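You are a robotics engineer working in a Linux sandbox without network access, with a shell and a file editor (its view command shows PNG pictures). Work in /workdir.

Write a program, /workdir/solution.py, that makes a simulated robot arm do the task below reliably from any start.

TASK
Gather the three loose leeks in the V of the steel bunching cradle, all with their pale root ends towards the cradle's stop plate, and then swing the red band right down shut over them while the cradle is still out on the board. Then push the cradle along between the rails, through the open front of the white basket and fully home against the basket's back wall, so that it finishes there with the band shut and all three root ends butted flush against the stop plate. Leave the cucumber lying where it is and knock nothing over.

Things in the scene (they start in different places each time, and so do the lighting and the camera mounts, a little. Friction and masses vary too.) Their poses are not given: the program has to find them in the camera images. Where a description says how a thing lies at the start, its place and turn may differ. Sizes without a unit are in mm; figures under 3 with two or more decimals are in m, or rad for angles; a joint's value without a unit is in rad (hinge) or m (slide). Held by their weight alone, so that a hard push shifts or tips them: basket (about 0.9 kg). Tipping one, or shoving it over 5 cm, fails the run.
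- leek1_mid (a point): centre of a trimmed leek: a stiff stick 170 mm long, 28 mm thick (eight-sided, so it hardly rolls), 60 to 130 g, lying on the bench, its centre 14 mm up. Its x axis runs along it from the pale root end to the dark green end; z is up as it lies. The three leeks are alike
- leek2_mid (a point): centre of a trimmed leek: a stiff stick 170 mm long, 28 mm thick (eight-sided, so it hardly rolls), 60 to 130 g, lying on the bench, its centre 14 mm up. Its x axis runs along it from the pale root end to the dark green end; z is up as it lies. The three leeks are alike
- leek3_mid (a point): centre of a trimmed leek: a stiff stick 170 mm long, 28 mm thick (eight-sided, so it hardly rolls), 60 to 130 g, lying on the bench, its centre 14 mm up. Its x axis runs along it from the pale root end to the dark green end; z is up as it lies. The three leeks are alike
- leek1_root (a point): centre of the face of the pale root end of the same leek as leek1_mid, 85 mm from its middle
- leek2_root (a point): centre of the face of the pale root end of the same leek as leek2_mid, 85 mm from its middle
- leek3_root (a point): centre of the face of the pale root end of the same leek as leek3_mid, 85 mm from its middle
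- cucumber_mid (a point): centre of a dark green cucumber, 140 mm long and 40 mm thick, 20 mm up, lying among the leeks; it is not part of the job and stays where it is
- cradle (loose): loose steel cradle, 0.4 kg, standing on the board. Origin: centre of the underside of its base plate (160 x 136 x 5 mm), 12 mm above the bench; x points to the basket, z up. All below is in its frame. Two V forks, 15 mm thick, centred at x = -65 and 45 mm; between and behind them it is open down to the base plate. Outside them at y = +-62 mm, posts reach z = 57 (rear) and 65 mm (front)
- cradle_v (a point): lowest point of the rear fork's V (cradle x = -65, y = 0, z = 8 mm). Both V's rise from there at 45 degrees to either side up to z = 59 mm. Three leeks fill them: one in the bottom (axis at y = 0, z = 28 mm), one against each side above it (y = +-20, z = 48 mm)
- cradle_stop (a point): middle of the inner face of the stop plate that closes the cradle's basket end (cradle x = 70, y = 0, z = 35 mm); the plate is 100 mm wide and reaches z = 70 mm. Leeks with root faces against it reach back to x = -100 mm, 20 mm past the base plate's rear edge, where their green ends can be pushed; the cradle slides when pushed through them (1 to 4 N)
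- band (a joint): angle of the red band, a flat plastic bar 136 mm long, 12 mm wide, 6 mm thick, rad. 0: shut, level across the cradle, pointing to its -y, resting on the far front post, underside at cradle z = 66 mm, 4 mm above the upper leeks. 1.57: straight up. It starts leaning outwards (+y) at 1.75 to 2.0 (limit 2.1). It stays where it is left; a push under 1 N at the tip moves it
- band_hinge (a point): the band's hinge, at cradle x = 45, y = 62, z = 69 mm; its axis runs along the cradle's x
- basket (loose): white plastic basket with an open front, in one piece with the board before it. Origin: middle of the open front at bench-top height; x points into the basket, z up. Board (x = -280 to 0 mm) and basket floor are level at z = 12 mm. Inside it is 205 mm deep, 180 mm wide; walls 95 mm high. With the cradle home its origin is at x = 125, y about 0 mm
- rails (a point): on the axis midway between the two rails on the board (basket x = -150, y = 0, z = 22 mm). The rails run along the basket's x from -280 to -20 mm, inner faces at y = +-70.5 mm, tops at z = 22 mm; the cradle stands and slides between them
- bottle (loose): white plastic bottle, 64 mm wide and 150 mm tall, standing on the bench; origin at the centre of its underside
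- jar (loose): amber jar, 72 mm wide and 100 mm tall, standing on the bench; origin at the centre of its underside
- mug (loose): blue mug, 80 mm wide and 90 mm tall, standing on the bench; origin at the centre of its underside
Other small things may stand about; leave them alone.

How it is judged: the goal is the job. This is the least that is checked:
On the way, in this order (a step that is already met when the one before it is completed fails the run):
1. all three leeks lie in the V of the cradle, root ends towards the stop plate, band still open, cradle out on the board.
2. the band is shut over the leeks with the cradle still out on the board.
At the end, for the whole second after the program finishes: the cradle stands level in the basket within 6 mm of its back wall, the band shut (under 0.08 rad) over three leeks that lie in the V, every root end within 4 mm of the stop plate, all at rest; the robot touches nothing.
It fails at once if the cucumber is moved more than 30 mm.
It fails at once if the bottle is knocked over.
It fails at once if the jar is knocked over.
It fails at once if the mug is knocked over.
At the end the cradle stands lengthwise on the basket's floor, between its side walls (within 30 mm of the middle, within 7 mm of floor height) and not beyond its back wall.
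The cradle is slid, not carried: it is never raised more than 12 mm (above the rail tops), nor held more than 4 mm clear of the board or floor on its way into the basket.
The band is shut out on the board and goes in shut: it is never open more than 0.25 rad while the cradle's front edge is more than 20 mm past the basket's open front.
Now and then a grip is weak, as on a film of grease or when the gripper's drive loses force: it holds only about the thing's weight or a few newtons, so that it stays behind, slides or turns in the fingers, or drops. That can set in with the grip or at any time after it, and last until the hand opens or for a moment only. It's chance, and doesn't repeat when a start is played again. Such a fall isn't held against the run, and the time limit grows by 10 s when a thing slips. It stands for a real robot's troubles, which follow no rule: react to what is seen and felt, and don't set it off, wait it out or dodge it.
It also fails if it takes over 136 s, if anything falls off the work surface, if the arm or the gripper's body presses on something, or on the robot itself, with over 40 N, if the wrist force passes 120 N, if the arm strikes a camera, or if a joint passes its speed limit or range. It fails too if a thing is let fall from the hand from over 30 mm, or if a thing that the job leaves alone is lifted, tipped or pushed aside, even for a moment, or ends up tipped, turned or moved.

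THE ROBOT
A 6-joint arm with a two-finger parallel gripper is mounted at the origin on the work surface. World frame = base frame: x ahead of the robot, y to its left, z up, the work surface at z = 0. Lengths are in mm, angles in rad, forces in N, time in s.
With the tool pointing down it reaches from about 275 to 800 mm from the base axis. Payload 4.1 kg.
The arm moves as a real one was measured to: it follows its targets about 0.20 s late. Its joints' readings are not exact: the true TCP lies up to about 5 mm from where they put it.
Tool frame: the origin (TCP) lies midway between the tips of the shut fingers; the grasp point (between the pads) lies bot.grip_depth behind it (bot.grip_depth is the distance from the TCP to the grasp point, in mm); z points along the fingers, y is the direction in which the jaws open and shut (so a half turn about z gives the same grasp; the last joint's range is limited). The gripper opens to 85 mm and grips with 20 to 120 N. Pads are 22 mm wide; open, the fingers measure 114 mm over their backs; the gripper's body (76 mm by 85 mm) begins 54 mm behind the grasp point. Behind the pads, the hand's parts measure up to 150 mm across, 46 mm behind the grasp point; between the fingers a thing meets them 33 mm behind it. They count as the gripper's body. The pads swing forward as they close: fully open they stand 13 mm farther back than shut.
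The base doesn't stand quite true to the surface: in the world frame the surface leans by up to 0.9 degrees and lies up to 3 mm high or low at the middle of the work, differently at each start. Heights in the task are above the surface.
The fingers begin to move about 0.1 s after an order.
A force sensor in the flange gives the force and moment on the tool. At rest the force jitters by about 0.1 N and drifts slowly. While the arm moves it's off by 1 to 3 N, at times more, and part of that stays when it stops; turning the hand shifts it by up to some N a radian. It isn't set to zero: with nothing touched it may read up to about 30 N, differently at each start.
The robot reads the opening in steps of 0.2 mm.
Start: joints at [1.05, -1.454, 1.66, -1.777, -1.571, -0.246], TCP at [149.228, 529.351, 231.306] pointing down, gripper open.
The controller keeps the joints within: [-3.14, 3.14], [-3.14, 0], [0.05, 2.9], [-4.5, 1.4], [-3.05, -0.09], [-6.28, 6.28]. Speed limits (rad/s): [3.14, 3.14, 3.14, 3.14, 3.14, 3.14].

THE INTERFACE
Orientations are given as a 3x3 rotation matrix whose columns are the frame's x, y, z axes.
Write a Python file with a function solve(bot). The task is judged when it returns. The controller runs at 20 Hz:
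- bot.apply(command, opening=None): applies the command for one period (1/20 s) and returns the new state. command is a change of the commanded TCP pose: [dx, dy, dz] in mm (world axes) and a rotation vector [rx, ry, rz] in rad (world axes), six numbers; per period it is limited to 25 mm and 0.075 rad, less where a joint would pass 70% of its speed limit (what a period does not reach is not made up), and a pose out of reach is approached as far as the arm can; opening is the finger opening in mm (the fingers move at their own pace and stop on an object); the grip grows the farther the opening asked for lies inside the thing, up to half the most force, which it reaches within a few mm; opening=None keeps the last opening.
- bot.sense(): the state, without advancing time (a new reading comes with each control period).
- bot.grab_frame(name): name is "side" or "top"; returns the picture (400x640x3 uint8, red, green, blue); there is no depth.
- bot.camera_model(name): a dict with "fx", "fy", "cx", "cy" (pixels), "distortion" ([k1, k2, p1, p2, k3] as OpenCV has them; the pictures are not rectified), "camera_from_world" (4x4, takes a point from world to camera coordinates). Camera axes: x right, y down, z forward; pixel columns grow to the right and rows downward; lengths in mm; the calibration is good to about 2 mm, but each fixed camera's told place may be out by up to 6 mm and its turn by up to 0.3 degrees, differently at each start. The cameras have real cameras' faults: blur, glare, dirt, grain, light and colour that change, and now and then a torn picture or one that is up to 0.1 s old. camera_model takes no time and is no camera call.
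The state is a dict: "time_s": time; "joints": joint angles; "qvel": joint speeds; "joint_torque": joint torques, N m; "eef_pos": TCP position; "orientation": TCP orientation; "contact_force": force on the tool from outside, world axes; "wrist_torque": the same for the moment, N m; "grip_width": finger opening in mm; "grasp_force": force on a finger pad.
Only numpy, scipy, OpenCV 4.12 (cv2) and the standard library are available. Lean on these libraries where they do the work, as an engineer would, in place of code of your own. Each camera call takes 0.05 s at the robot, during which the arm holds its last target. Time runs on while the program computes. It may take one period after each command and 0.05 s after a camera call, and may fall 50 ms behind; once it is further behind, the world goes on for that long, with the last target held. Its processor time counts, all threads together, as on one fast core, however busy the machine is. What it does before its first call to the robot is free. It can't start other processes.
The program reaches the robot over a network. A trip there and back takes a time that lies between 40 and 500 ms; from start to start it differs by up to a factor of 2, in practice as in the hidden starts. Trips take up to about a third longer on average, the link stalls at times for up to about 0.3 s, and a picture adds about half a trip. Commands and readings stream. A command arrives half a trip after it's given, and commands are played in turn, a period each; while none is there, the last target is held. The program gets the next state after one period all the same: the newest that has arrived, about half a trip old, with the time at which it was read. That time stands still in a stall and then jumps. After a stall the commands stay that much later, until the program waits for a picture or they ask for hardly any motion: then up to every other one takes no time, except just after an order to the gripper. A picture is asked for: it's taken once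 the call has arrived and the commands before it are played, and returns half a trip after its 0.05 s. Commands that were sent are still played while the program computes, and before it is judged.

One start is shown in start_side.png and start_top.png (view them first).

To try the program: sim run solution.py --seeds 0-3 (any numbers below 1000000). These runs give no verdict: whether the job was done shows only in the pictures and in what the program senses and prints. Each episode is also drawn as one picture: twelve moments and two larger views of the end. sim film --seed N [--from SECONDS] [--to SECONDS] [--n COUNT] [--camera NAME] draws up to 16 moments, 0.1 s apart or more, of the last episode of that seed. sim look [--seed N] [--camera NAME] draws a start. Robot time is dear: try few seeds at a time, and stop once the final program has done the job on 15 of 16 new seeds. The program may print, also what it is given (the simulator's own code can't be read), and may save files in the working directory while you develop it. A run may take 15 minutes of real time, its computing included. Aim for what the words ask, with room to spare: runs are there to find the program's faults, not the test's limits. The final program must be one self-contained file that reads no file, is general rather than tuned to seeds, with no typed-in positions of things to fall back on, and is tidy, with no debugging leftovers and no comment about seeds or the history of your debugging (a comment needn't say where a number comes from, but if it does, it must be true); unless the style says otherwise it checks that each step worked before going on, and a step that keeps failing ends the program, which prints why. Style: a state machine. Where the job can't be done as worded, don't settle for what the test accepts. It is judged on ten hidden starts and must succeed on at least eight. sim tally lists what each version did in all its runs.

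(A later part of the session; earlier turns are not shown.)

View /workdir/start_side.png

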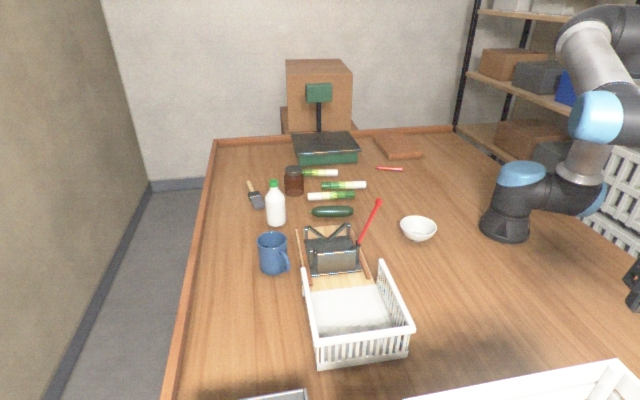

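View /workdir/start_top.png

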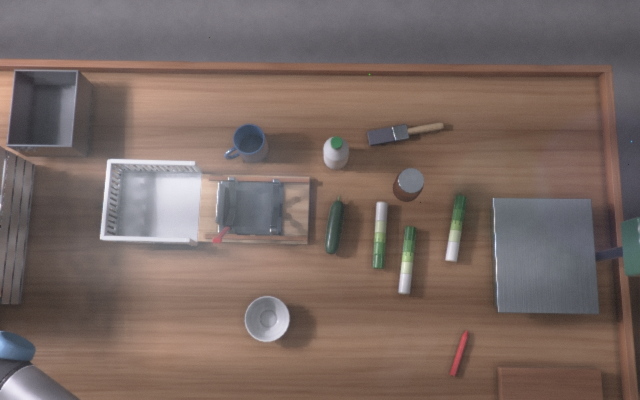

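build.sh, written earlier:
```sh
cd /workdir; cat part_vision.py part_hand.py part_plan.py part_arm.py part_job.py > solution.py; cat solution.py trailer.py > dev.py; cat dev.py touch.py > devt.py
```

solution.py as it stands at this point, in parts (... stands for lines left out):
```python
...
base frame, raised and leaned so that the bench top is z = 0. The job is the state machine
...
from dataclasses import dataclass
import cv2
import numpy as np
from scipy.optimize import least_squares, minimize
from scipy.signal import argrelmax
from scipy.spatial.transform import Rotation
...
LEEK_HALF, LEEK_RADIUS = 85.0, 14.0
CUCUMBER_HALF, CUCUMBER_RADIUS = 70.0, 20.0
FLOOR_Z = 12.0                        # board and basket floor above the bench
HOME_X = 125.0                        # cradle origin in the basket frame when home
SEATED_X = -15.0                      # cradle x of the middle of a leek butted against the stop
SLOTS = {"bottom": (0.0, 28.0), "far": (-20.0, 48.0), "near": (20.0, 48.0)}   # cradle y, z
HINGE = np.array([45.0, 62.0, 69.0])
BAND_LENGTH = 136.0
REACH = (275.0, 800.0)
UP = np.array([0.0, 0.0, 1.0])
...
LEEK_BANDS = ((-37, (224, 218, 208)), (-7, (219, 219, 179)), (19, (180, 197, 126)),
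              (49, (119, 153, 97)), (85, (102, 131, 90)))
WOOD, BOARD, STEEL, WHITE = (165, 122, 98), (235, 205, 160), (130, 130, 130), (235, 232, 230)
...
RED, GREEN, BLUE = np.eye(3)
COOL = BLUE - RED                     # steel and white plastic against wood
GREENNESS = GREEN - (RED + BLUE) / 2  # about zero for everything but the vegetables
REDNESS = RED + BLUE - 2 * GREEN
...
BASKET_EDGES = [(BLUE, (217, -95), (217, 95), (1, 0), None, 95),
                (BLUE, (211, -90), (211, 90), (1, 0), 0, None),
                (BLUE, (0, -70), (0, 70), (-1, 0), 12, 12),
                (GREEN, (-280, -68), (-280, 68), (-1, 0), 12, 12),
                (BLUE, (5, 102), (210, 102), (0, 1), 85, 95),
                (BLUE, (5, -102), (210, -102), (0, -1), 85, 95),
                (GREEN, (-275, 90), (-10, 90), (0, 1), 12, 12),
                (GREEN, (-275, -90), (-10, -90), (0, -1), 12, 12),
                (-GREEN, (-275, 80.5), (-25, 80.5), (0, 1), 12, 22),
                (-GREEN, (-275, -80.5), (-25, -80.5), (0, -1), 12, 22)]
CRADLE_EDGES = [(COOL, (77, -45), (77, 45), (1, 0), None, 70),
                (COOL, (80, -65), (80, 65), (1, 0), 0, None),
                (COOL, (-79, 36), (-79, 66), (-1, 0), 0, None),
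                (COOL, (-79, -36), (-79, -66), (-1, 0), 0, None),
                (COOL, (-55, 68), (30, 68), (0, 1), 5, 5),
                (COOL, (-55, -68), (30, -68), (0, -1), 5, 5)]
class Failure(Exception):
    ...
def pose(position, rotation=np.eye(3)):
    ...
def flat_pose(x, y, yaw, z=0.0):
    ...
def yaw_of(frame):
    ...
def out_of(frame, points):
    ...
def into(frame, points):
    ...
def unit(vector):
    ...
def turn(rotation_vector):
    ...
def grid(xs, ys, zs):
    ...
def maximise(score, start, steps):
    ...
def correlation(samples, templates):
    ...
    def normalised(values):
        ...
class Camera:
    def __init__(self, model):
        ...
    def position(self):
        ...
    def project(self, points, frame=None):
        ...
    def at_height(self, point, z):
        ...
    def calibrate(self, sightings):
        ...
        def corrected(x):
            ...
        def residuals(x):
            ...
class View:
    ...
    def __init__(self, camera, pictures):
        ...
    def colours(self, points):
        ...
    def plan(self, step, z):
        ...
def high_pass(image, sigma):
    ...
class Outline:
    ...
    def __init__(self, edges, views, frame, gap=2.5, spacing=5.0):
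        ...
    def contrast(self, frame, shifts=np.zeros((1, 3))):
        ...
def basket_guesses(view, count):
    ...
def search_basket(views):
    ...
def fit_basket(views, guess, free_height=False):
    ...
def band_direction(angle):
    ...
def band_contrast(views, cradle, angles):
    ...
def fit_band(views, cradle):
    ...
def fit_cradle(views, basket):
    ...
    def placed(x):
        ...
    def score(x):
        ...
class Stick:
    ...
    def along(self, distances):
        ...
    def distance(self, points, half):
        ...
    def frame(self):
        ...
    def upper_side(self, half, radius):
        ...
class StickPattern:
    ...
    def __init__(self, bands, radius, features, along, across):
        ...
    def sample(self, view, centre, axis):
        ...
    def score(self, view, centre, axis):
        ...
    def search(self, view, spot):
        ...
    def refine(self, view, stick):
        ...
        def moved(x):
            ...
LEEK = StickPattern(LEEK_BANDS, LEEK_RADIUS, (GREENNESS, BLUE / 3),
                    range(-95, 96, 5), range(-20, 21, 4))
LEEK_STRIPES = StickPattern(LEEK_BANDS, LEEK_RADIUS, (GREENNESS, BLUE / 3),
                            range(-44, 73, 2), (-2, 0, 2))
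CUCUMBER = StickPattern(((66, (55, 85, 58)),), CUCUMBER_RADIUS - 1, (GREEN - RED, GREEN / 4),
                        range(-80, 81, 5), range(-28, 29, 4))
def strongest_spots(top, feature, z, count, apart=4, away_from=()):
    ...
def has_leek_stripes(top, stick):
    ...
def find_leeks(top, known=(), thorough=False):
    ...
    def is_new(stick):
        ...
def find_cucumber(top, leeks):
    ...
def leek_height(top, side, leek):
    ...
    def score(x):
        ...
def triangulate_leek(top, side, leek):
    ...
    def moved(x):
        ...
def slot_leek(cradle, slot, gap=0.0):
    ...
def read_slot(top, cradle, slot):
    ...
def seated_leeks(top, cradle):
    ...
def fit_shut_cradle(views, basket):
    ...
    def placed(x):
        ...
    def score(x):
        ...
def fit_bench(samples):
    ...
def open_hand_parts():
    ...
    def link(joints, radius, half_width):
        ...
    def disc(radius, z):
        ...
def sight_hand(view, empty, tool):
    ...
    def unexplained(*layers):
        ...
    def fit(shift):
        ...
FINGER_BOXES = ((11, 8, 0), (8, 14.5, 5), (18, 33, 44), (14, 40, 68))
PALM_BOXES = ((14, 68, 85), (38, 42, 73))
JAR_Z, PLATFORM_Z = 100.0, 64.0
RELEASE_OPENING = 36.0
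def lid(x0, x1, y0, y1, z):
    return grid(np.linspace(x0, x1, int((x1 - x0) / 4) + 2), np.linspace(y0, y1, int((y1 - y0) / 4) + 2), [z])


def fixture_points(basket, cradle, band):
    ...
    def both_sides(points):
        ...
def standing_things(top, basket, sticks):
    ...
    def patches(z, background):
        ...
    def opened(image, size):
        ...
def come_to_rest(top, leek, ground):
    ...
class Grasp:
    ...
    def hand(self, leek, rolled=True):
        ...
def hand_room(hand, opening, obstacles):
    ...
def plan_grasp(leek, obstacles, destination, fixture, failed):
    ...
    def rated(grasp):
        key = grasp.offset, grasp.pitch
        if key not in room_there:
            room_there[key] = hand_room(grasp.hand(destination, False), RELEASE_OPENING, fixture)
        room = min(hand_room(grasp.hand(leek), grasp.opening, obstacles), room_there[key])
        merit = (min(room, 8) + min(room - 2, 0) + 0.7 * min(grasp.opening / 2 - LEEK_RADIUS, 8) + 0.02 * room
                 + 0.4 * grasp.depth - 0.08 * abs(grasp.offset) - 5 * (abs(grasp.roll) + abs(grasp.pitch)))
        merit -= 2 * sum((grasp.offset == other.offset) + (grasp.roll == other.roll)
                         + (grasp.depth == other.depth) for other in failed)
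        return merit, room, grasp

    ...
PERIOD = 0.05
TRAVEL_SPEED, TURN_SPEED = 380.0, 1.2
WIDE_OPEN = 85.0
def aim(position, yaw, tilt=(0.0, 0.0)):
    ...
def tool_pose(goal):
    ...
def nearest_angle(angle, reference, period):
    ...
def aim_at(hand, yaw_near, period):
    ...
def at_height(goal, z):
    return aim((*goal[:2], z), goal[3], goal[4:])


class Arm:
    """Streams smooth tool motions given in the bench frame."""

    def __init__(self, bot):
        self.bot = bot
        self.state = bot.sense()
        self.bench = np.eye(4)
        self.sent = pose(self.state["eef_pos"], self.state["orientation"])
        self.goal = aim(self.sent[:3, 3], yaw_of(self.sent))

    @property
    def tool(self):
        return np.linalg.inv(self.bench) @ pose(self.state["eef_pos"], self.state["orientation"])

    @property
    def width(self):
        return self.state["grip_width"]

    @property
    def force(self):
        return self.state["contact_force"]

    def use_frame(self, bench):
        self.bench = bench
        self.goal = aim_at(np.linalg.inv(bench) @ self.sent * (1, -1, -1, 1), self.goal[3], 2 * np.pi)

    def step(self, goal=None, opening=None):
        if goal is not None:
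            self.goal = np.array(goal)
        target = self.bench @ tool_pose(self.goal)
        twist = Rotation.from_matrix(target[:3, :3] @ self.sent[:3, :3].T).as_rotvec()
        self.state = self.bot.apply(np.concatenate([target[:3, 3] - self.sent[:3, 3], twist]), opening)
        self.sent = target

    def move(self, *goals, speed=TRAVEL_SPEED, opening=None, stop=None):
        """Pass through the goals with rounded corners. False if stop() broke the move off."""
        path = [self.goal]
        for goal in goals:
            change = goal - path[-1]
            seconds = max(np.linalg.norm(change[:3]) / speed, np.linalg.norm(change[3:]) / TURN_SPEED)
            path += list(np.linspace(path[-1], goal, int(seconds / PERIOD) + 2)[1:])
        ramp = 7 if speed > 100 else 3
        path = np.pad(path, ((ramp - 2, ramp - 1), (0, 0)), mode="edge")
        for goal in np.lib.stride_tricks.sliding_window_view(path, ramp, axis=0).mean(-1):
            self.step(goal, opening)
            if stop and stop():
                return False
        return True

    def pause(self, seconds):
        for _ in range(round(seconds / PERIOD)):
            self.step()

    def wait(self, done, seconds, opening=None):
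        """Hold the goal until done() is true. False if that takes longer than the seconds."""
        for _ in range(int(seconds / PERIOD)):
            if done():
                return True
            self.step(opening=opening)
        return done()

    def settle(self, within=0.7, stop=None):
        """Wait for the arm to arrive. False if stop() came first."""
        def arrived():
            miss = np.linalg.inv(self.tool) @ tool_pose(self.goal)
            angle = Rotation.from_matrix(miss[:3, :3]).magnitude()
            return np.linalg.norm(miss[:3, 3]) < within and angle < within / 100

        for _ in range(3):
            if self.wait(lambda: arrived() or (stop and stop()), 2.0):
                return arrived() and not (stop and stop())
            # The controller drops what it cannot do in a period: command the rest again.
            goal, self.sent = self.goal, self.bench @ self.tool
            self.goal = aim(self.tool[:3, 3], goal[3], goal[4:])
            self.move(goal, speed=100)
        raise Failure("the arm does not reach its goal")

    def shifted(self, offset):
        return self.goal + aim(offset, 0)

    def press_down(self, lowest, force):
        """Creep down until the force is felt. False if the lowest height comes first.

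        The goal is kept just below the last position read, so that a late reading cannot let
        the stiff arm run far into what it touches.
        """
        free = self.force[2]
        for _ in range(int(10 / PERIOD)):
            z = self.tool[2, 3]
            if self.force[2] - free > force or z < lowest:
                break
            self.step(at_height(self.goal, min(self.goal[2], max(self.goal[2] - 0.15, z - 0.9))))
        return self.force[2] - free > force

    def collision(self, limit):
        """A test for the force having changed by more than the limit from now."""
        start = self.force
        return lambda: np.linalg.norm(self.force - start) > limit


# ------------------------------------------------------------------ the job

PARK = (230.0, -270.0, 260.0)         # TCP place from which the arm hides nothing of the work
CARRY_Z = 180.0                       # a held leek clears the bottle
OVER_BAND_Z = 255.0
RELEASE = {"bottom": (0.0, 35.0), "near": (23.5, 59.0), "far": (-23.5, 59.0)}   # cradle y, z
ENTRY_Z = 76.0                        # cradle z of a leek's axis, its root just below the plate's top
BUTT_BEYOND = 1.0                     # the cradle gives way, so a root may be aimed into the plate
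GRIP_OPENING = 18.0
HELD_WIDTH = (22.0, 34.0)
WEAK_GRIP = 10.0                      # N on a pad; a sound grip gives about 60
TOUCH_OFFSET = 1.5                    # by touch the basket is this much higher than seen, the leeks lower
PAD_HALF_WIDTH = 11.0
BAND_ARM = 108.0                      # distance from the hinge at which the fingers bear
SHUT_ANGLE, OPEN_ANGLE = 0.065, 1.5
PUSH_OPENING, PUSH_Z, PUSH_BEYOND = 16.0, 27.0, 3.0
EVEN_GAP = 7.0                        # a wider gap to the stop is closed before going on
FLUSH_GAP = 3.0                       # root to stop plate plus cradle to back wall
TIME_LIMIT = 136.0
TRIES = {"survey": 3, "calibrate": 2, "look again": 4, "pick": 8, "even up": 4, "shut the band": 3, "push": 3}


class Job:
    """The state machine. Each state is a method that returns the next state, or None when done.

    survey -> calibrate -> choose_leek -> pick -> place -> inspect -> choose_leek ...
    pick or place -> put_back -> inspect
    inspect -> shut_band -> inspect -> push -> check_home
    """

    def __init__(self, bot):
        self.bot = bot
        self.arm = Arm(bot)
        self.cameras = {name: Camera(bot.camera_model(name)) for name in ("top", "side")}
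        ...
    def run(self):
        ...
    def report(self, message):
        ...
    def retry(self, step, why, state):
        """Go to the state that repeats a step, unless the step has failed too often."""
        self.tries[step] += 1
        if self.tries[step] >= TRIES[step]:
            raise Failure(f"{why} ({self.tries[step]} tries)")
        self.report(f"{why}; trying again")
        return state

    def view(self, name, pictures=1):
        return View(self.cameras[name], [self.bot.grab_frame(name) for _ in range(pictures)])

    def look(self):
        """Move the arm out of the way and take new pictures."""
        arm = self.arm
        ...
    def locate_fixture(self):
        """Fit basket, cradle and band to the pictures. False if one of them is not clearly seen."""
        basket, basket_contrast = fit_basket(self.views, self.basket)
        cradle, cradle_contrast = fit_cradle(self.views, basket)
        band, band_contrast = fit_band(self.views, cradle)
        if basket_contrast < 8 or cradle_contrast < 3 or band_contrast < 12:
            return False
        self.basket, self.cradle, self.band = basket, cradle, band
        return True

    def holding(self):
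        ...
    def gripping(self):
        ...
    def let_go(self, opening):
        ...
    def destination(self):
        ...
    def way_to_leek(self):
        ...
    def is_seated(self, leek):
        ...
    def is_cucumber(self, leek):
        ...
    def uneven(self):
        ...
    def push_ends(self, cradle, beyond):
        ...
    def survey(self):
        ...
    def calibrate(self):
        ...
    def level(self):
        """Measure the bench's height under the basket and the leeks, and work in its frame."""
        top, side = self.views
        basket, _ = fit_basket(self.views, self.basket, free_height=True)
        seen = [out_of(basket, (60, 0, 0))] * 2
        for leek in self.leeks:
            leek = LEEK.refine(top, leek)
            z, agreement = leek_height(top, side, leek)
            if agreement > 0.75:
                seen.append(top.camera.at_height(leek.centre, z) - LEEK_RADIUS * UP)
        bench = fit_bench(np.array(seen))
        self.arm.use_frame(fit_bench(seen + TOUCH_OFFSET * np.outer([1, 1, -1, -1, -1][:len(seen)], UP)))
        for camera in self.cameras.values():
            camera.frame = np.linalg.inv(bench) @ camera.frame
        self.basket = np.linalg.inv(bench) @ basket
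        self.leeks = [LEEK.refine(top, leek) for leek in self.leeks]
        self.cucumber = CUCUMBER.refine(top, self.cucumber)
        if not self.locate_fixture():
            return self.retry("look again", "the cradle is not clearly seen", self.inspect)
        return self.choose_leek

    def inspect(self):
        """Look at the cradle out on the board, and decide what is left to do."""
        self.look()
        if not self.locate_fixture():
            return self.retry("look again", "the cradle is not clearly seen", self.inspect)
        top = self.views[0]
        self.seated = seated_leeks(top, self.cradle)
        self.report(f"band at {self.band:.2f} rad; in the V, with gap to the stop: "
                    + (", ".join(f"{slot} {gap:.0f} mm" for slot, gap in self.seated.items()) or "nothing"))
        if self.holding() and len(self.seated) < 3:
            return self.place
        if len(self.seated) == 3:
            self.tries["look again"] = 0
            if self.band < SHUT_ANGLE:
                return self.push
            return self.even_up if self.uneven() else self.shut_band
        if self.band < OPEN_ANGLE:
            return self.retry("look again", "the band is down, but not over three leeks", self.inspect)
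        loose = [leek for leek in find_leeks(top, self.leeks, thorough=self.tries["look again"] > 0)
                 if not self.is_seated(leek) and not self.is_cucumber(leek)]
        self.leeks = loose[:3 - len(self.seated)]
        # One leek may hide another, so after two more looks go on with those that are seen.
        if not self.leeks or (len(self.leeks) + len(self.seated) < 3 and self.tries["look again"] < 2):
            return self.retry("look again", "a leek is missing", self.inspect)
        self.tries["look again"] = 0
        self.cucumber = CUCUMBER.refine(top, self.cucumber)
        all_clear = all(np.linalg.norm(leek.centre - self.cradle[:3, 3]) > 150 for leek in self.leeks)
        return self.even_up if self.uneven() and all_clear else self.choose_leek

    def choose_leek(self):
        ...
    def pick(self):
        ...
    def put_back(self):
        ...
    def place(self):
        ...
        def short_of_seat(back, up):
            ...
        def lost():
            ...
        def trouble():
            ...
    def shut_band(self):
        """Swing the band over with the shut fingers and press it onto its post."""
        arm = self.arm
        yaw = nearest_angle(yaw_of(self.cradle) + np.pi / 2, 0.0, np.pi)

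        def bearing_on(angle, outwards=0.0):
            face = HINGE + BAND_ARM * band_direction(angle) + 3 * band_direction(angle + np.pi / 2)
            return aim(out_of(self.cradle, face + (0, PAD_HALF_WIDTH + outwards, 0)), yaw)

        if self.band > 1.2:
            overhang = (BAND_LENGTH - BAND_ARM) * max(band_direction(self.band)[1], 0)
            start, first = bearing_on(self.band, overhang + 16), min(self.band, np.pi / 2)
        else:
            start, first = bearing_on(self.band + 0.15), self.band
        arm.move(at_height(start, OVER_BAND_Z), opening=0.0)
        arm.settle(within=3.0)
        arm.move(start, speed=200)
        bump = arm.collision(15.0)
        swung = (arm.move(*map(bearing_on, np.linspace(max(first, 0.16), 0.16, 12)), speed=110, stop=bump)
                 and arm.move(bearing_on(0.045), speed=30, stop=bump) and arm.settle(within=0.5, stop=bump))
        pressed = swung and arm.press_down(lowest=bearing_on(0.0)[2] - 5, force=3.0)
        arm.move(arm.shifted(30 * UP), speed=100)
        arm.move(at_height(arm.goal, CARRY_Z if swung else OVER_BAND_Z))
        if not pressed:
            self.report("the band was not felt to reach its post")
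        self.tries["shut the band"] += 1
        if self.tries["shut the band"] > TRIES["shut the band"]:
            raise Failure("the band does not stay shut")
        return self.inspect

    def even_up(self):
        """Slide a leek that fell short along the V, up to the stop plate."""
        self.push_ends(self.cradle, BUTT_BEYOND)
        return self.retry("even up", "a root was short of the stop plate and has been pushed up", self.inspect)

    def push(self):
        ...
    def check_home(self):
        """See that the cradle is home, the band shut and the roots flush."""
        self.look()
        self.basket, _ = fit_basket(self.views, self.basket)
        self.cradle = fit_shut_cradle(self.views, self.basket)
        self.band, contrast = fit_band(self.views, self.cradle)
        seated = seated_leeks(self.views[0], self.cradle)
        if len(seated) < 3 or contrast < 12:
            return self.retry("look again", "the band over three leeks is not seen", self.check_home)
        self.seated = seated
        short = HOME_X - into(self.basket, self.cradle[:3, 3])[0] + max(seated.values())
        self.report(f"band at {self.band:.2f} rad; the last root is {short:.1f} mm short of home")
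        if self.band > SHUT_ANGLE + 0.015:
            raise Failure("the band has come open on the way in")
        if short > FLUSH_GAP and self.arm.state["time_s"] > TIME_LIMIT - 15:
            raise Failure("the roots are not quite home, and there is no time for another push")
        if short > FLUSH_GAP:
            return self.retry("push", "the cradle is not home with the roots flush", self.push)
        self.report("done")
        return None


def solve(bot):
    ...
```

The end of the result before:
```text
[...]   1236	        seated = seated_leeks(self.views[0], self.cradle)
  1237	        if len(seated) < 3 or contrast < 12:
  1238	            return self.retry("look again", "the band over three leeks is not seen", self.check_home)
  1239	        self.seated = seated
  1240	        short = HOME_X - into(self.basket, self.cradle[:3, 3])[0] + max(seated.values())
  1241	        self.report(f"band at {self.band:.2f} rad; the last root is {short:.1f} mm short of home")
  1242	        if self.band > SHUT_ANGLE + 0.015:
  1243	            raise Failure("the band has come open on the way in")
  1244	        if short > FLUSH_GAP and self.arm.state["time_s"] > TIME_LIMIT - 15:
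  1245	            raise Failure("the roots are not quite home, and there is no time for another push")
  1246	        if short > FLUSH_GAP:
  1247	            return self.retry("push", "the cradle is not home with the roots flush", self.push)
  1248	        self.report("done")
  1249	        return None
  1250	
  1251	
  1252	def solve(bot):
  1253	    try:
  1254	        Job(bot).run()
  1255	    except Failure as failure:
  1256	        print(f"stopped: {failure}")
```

```bash
cd /workdir && python - <<'EOF'
import re
p='part_job.py'; s=open(p).read()
def rep(a,b):
    global s
    assert s.count(a)==1,(a,s.count(a))
    s=s.replace(a,b)
rep('''TOUCH_OFFSET = 1.5                    # by touch the basket is this much higher than seen, the leeks lower
''','''TOUCH_OFFSET = 1.5                    # by touch the basket is this much higher than seen, leeks lower
''')
rep('''SHUT_ANGLE, OPEN_ANGLE = 0.065, 1.5
''','''SHUT_ANGLE, OPEN_ANGLE = 0.065, 1.5
SHUT_LIMIT = 0.08                     # the most that counts as shut at the end
''')
rep('''TRIES = {"survey": 3, "calibrate": 2, "look again": 4, "pick": 8, "even up": 4, "shut the band": 3, "push": 3}
''','''TRIES = {"survey": 3, "calibrate": 2, "look again": 4, "pick": 8, "even up": 3, "shut the band": 3,
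         "push": 3}
''')
rep('''    survey -> calibrate -> choose_leek -> pick -> place -> inspect -> choose_leek ...
    pick or place -> put_back -> inspect
    inspect -> shut_band -> inspect -> push -> check_home
''','''    at the start:    survey -> calibrate -> level -> choose_leek
    for each leek:   choose_leek -> pick -> place -> inspect
    at the end:      inspect -> shut_band -> inspect -> push -> check_home
    after trouble:   pick or place -> put_back -> inspect;  inspect -> even_up -> inspect
''')
rep('''    def view(self, name, pictures=1):''','''    def attempt(self, step, why):
        """Count a try at a step whose result inspect() judges; give up if there were too many."""
        if self.tries[step] >= TRIES[step]:
            raise Failure(f"{why} ({self.tries[step]} tries)")
        self.tries[step] += 1

    def view(self, name, pictures=1):''')
rep('''        band, band_contrast = fit_band(self.views, cradle)
        if basket_contrast < 8 or cradle_contrast < 3 or band_contrast < 12:''','''        band, redness = fit_band(self.views, cradle)
        if basket_contrast < 8 or cradle_contrast < 3 or redness < 12:''')
rep('''        seen = [out_of(basket, (60, 0, 0))] * 2
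        for leek in self.leeks:
            leek = LEEK.refine(top, leek)
            z, agreement = leek_height(top, side, leek)
            if agreement > 0.75:
                seen.append(top.camera.at_height(leek.centre, z) - LEEK_RADIUS * UP)
        bench = fit_bench(np.array(seen))
        self.arm.use_frame(fit_bench(seen + TOUCH_OFFSET * np.outer([1, 1, -1, -1, -1][:len(seen)], UP)))
''','''        seen = [out_of(basket, (60, 0, 0))] * 2       # the basket counts double
        felt = [point + TOUCH_OFFSET * UP for point in seen]
        for leek in self.leeks:
            leek = LEEK.refine(top, leek)
            z, agreement = leek_height(top, side, leek)
            if agreement > 0.75:
                seen.append(top.camera.at_height(leek.centre, z) - LEEK_RADIUS * UP)
                felt.append(seen[-1] - TOUCH_OFFSET * UP)
        bench = fit_bench(np.array(seen))
        self.arm.use_frame(fit_bench(np.array(felt)))
''')
rep('''        """Swing the band over with the shut fingers and press it onto its post."""
        arm = self.arm
''','''        """Swing the band over with the shut fingers and press it onto its post."""
        self.attempt("shut the band", "the band does not stay shut")
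        arm = self.arm
''')
rep('''        self.tries["shut the band"] += 1
        if self.tries["shut the band"] > TRIES["shut the band"]:
            raise Failure("the band does not stay shut")
''','')
rep('''        self.push_ends(self.cradle, BUTT_BEYOND)
        return self.retry("even up", "a root was short of the stop plate and has been pushed up", self.inspect)
''','''        self.attempt("even up", "a root stays short of the stop plate")
        self.report("pushing a root up to the stop plate")
        self.push_ends(self.cradle, BUTT_BEYOND)
        return self.inspect
''')
rep('''        if self.band > SHUT_ANGLE + 0.015:
            raise Failure("the band has come open on the way in")
''','')
rep('''            return self.retry("push", "the cradle is not home with the roots flush", self.push)
''','''            return self.retry("push", "the cradle is not home with the roots flush", self.push)
        if self.band > SHUT_LIMIT:
            raise Failure("the band is not seen to be fully shut in the basket")
''')
rep('''        self.report(f"band at {self.band:.2f} rad; in the V, with gap to the stop: "
                    + (", ".join(f"{slot} {gap:.0f} mm" for slot, gap in self.seated.items()) or "nothing"))
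''','''        gaps = ", ".join(f"{slot} {gap:.0f} mm" for slot, gap in self.seated.items())
        self.report(f"band at {self.band:.2f} rad; in the V, with gap to the stop: {gaps or 'nothing'}")
''')
open(p,'w').write(s)

p='part_plan.py'; s=open(p).read()
rep('''    return grid(np.linspace(x0, x1, int((x1 - x0) / 4) + 2), np.linspace(y0, y1, int((y1 - y0) / 4) + 2), [z])
''','''    """Points at most 4 mm apart over a level rectangle."""
    xs, ys = (np.linspace(a, b, int((b - a) / 4) + 2) for a, b in ((x0, x1), (y0, y1)))
    return grid(xs, ys, [z])
''')
rep('''        merit = (min(room, 8) + min(room - 2, 0) + 0.7 * min(grasp.opening / 2 - LEEK_RADIUS, 8) + 0.02 * room
                 + 0.4 * grasp.depth - 0.08 * abs(grasp.offset) - 5 * (abs(grasp.roll) + abs(grasp.pitch)))
''','''        merit = (min(room, 8) + min(room - 2, 0) + 0.02 * room
                 + 0.7 * min(grasp.opening / 2 - LEEK_RADIUS, 8) + 0.4 * grasp.depth
                 - 0.08 * abs(grasp.offset) - 5 * (abs(grasp.roll) + abs(grasp.pitch)))
''')
open(p,'w').write(s)
EOF
sh build.sh; awk 'length>105{print FILENAME": "FNR": "length}' solution.py; python -m pyflakes solution.py 2>&1 | head; python - <<'EOF'
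import ast,re
src=open('/workdir/solution.py').read()
t=ast.parse(src)
names=[]
for n in ast.walk(t):
    if isinstance(n,(ast.FunctionDef,ast.ClassDef)): names.append(n.name)
for n in t.body:
    if isinstance(n,ast.Assign):
        for x in ast.walk(n.targets[0]):
            if isinstance(x,ast.Name): names.append(x.id)
for n in names:
    if len(re.findall(r'\b'+n+r'\b',src))<2: print('unused',n)
EOF
sim run solution.py --seeds 200-203
```

```text
solution.py: 334: 107
solution.py: 986: 107
solution.py: 1223: 106
solution.py: 1224: 108
seed 200: ran (93.53 s, 2.47 s of it while the program computed)
  peaks (forces smoothed over 0.04 s; joint_speed as a share of its limit): {'wrist_N': 8.49, 'joint_speed': 0.59}
  printed:
      27.9 s  band at 1.79 rad; in the V, with gap to the stop: bottom 0 mm
      44.4 s  band at 1.80 rad; in the V, with gap to the stop: bottom 0 mm, near 1 mm
      60.8 s  band at 1.79 rad; in the V, with gap to the stop: bottom 1 mm, far 2 mm, near 2 mm
      74.2 s  band at 0.02 rad; in the V, with gap to the stop: bottom 0 mm, far 2 mm, near 2 mm
      90.8 s  band at 0.04 rad; the last root is 0.1 mm short of home
      90.8 s  done
seed 201: ran (92.61 s, 2.23 s of it while the program computed)
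  peaks (forces smoothed over 0.04 s; joint_speed as a share of its limit): {'wrist_N': 7.53, 'joint_speed': 0.56}
  printed:
      27.7 s  band at 1.98 rad; in the V, with gap to the stop: bottom 0 mm
      44.1 s  band at 1.98 rad; in the V, with gap to the stop: bottom 0 mm, near 0 mm
      60.7 s  band at 1.98 rad; in the V, with gap to the stop: bottom 0 mm, far 1 mm, near 0 mm
      73.4 s  band at 0.02 rad; in the V, with gap to the stop: bottom 1 mm, far 2 mm, near 2 mm
      89.9 s  band at 0.04 rad; the last root is 0.6 mm short of home
      89.9 s  done
seed 202: ran (86.77 s, 2.21 s of it while the program computed)
  peaks (forces smoothed over 0.04 s; joint_speed as a share of its limit): {'wrist_N': 8.13, 'joint_speed': 0.64}
  printed:
      25.4 s  band at 1.81 rad; in the V, with gap to the stop: bottom -0 mm
      40.5 s  band at 1.81 rad; in the V, with gap to the stop: bottom 0 mm, near 0 mm
      56.3 s  band at 1.81 rad; in the V, with gap to the stop: bottom 1 mm, far 0 mm, near 0 mm
      69.2 s  band at 0.01 rad; in the V, with gap to the stop: bottom 0 mm, far 0 mm, near 1 mm
      84.3 s  band at 0.04 rad; the last root is 0.6 mm short of home
      84.3 s  done
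seed 203: ran (88.53 s, 2.28 s of it while the program computed)
  peaks (forces smoothed over 0.04 s; joint_speed as a share of its limit): {'wrist_N': 7.89, 'joint_speed': 0.54}
  printed:
      26.5 s  band at 1.94 rad; in the V, with gap to the stop: bottom 0 mm
      42.4 s  band at 1.94 rad; in the V, with gap to the stop: bottom 0 mm, near 1 mm
      57.9 s  band at 1.94 rad; in the V, with gap to the stop: bottom 1 mm, far 2 mm, near 1 mm
      70.7 s  band at 0.03 rad; in the V, with gap to the stop: bottom 1 mm, far 2 mm, near 1 mm
      86.0 s  band at 0.06 rad; the last root is 1.8 mm short of home
      86.0 s  done
seed 200 drawn, picture: /workdir/pics/film_60_200.png
seed 201 drawn, picture: /workdir/pics/film_60_201.png
seed 202 drawn, picture: /workdir/pics/film_60_202.png
seed 203 drawn, picture: /workdir/pics/film_60_203.png
4 run
```

View /workdir/pics/film_60_203.png

View /workdir/pics/film_60_200.png

View /workdir/pics/film_60_201.png

View /workdir/pics/film_60_202.png

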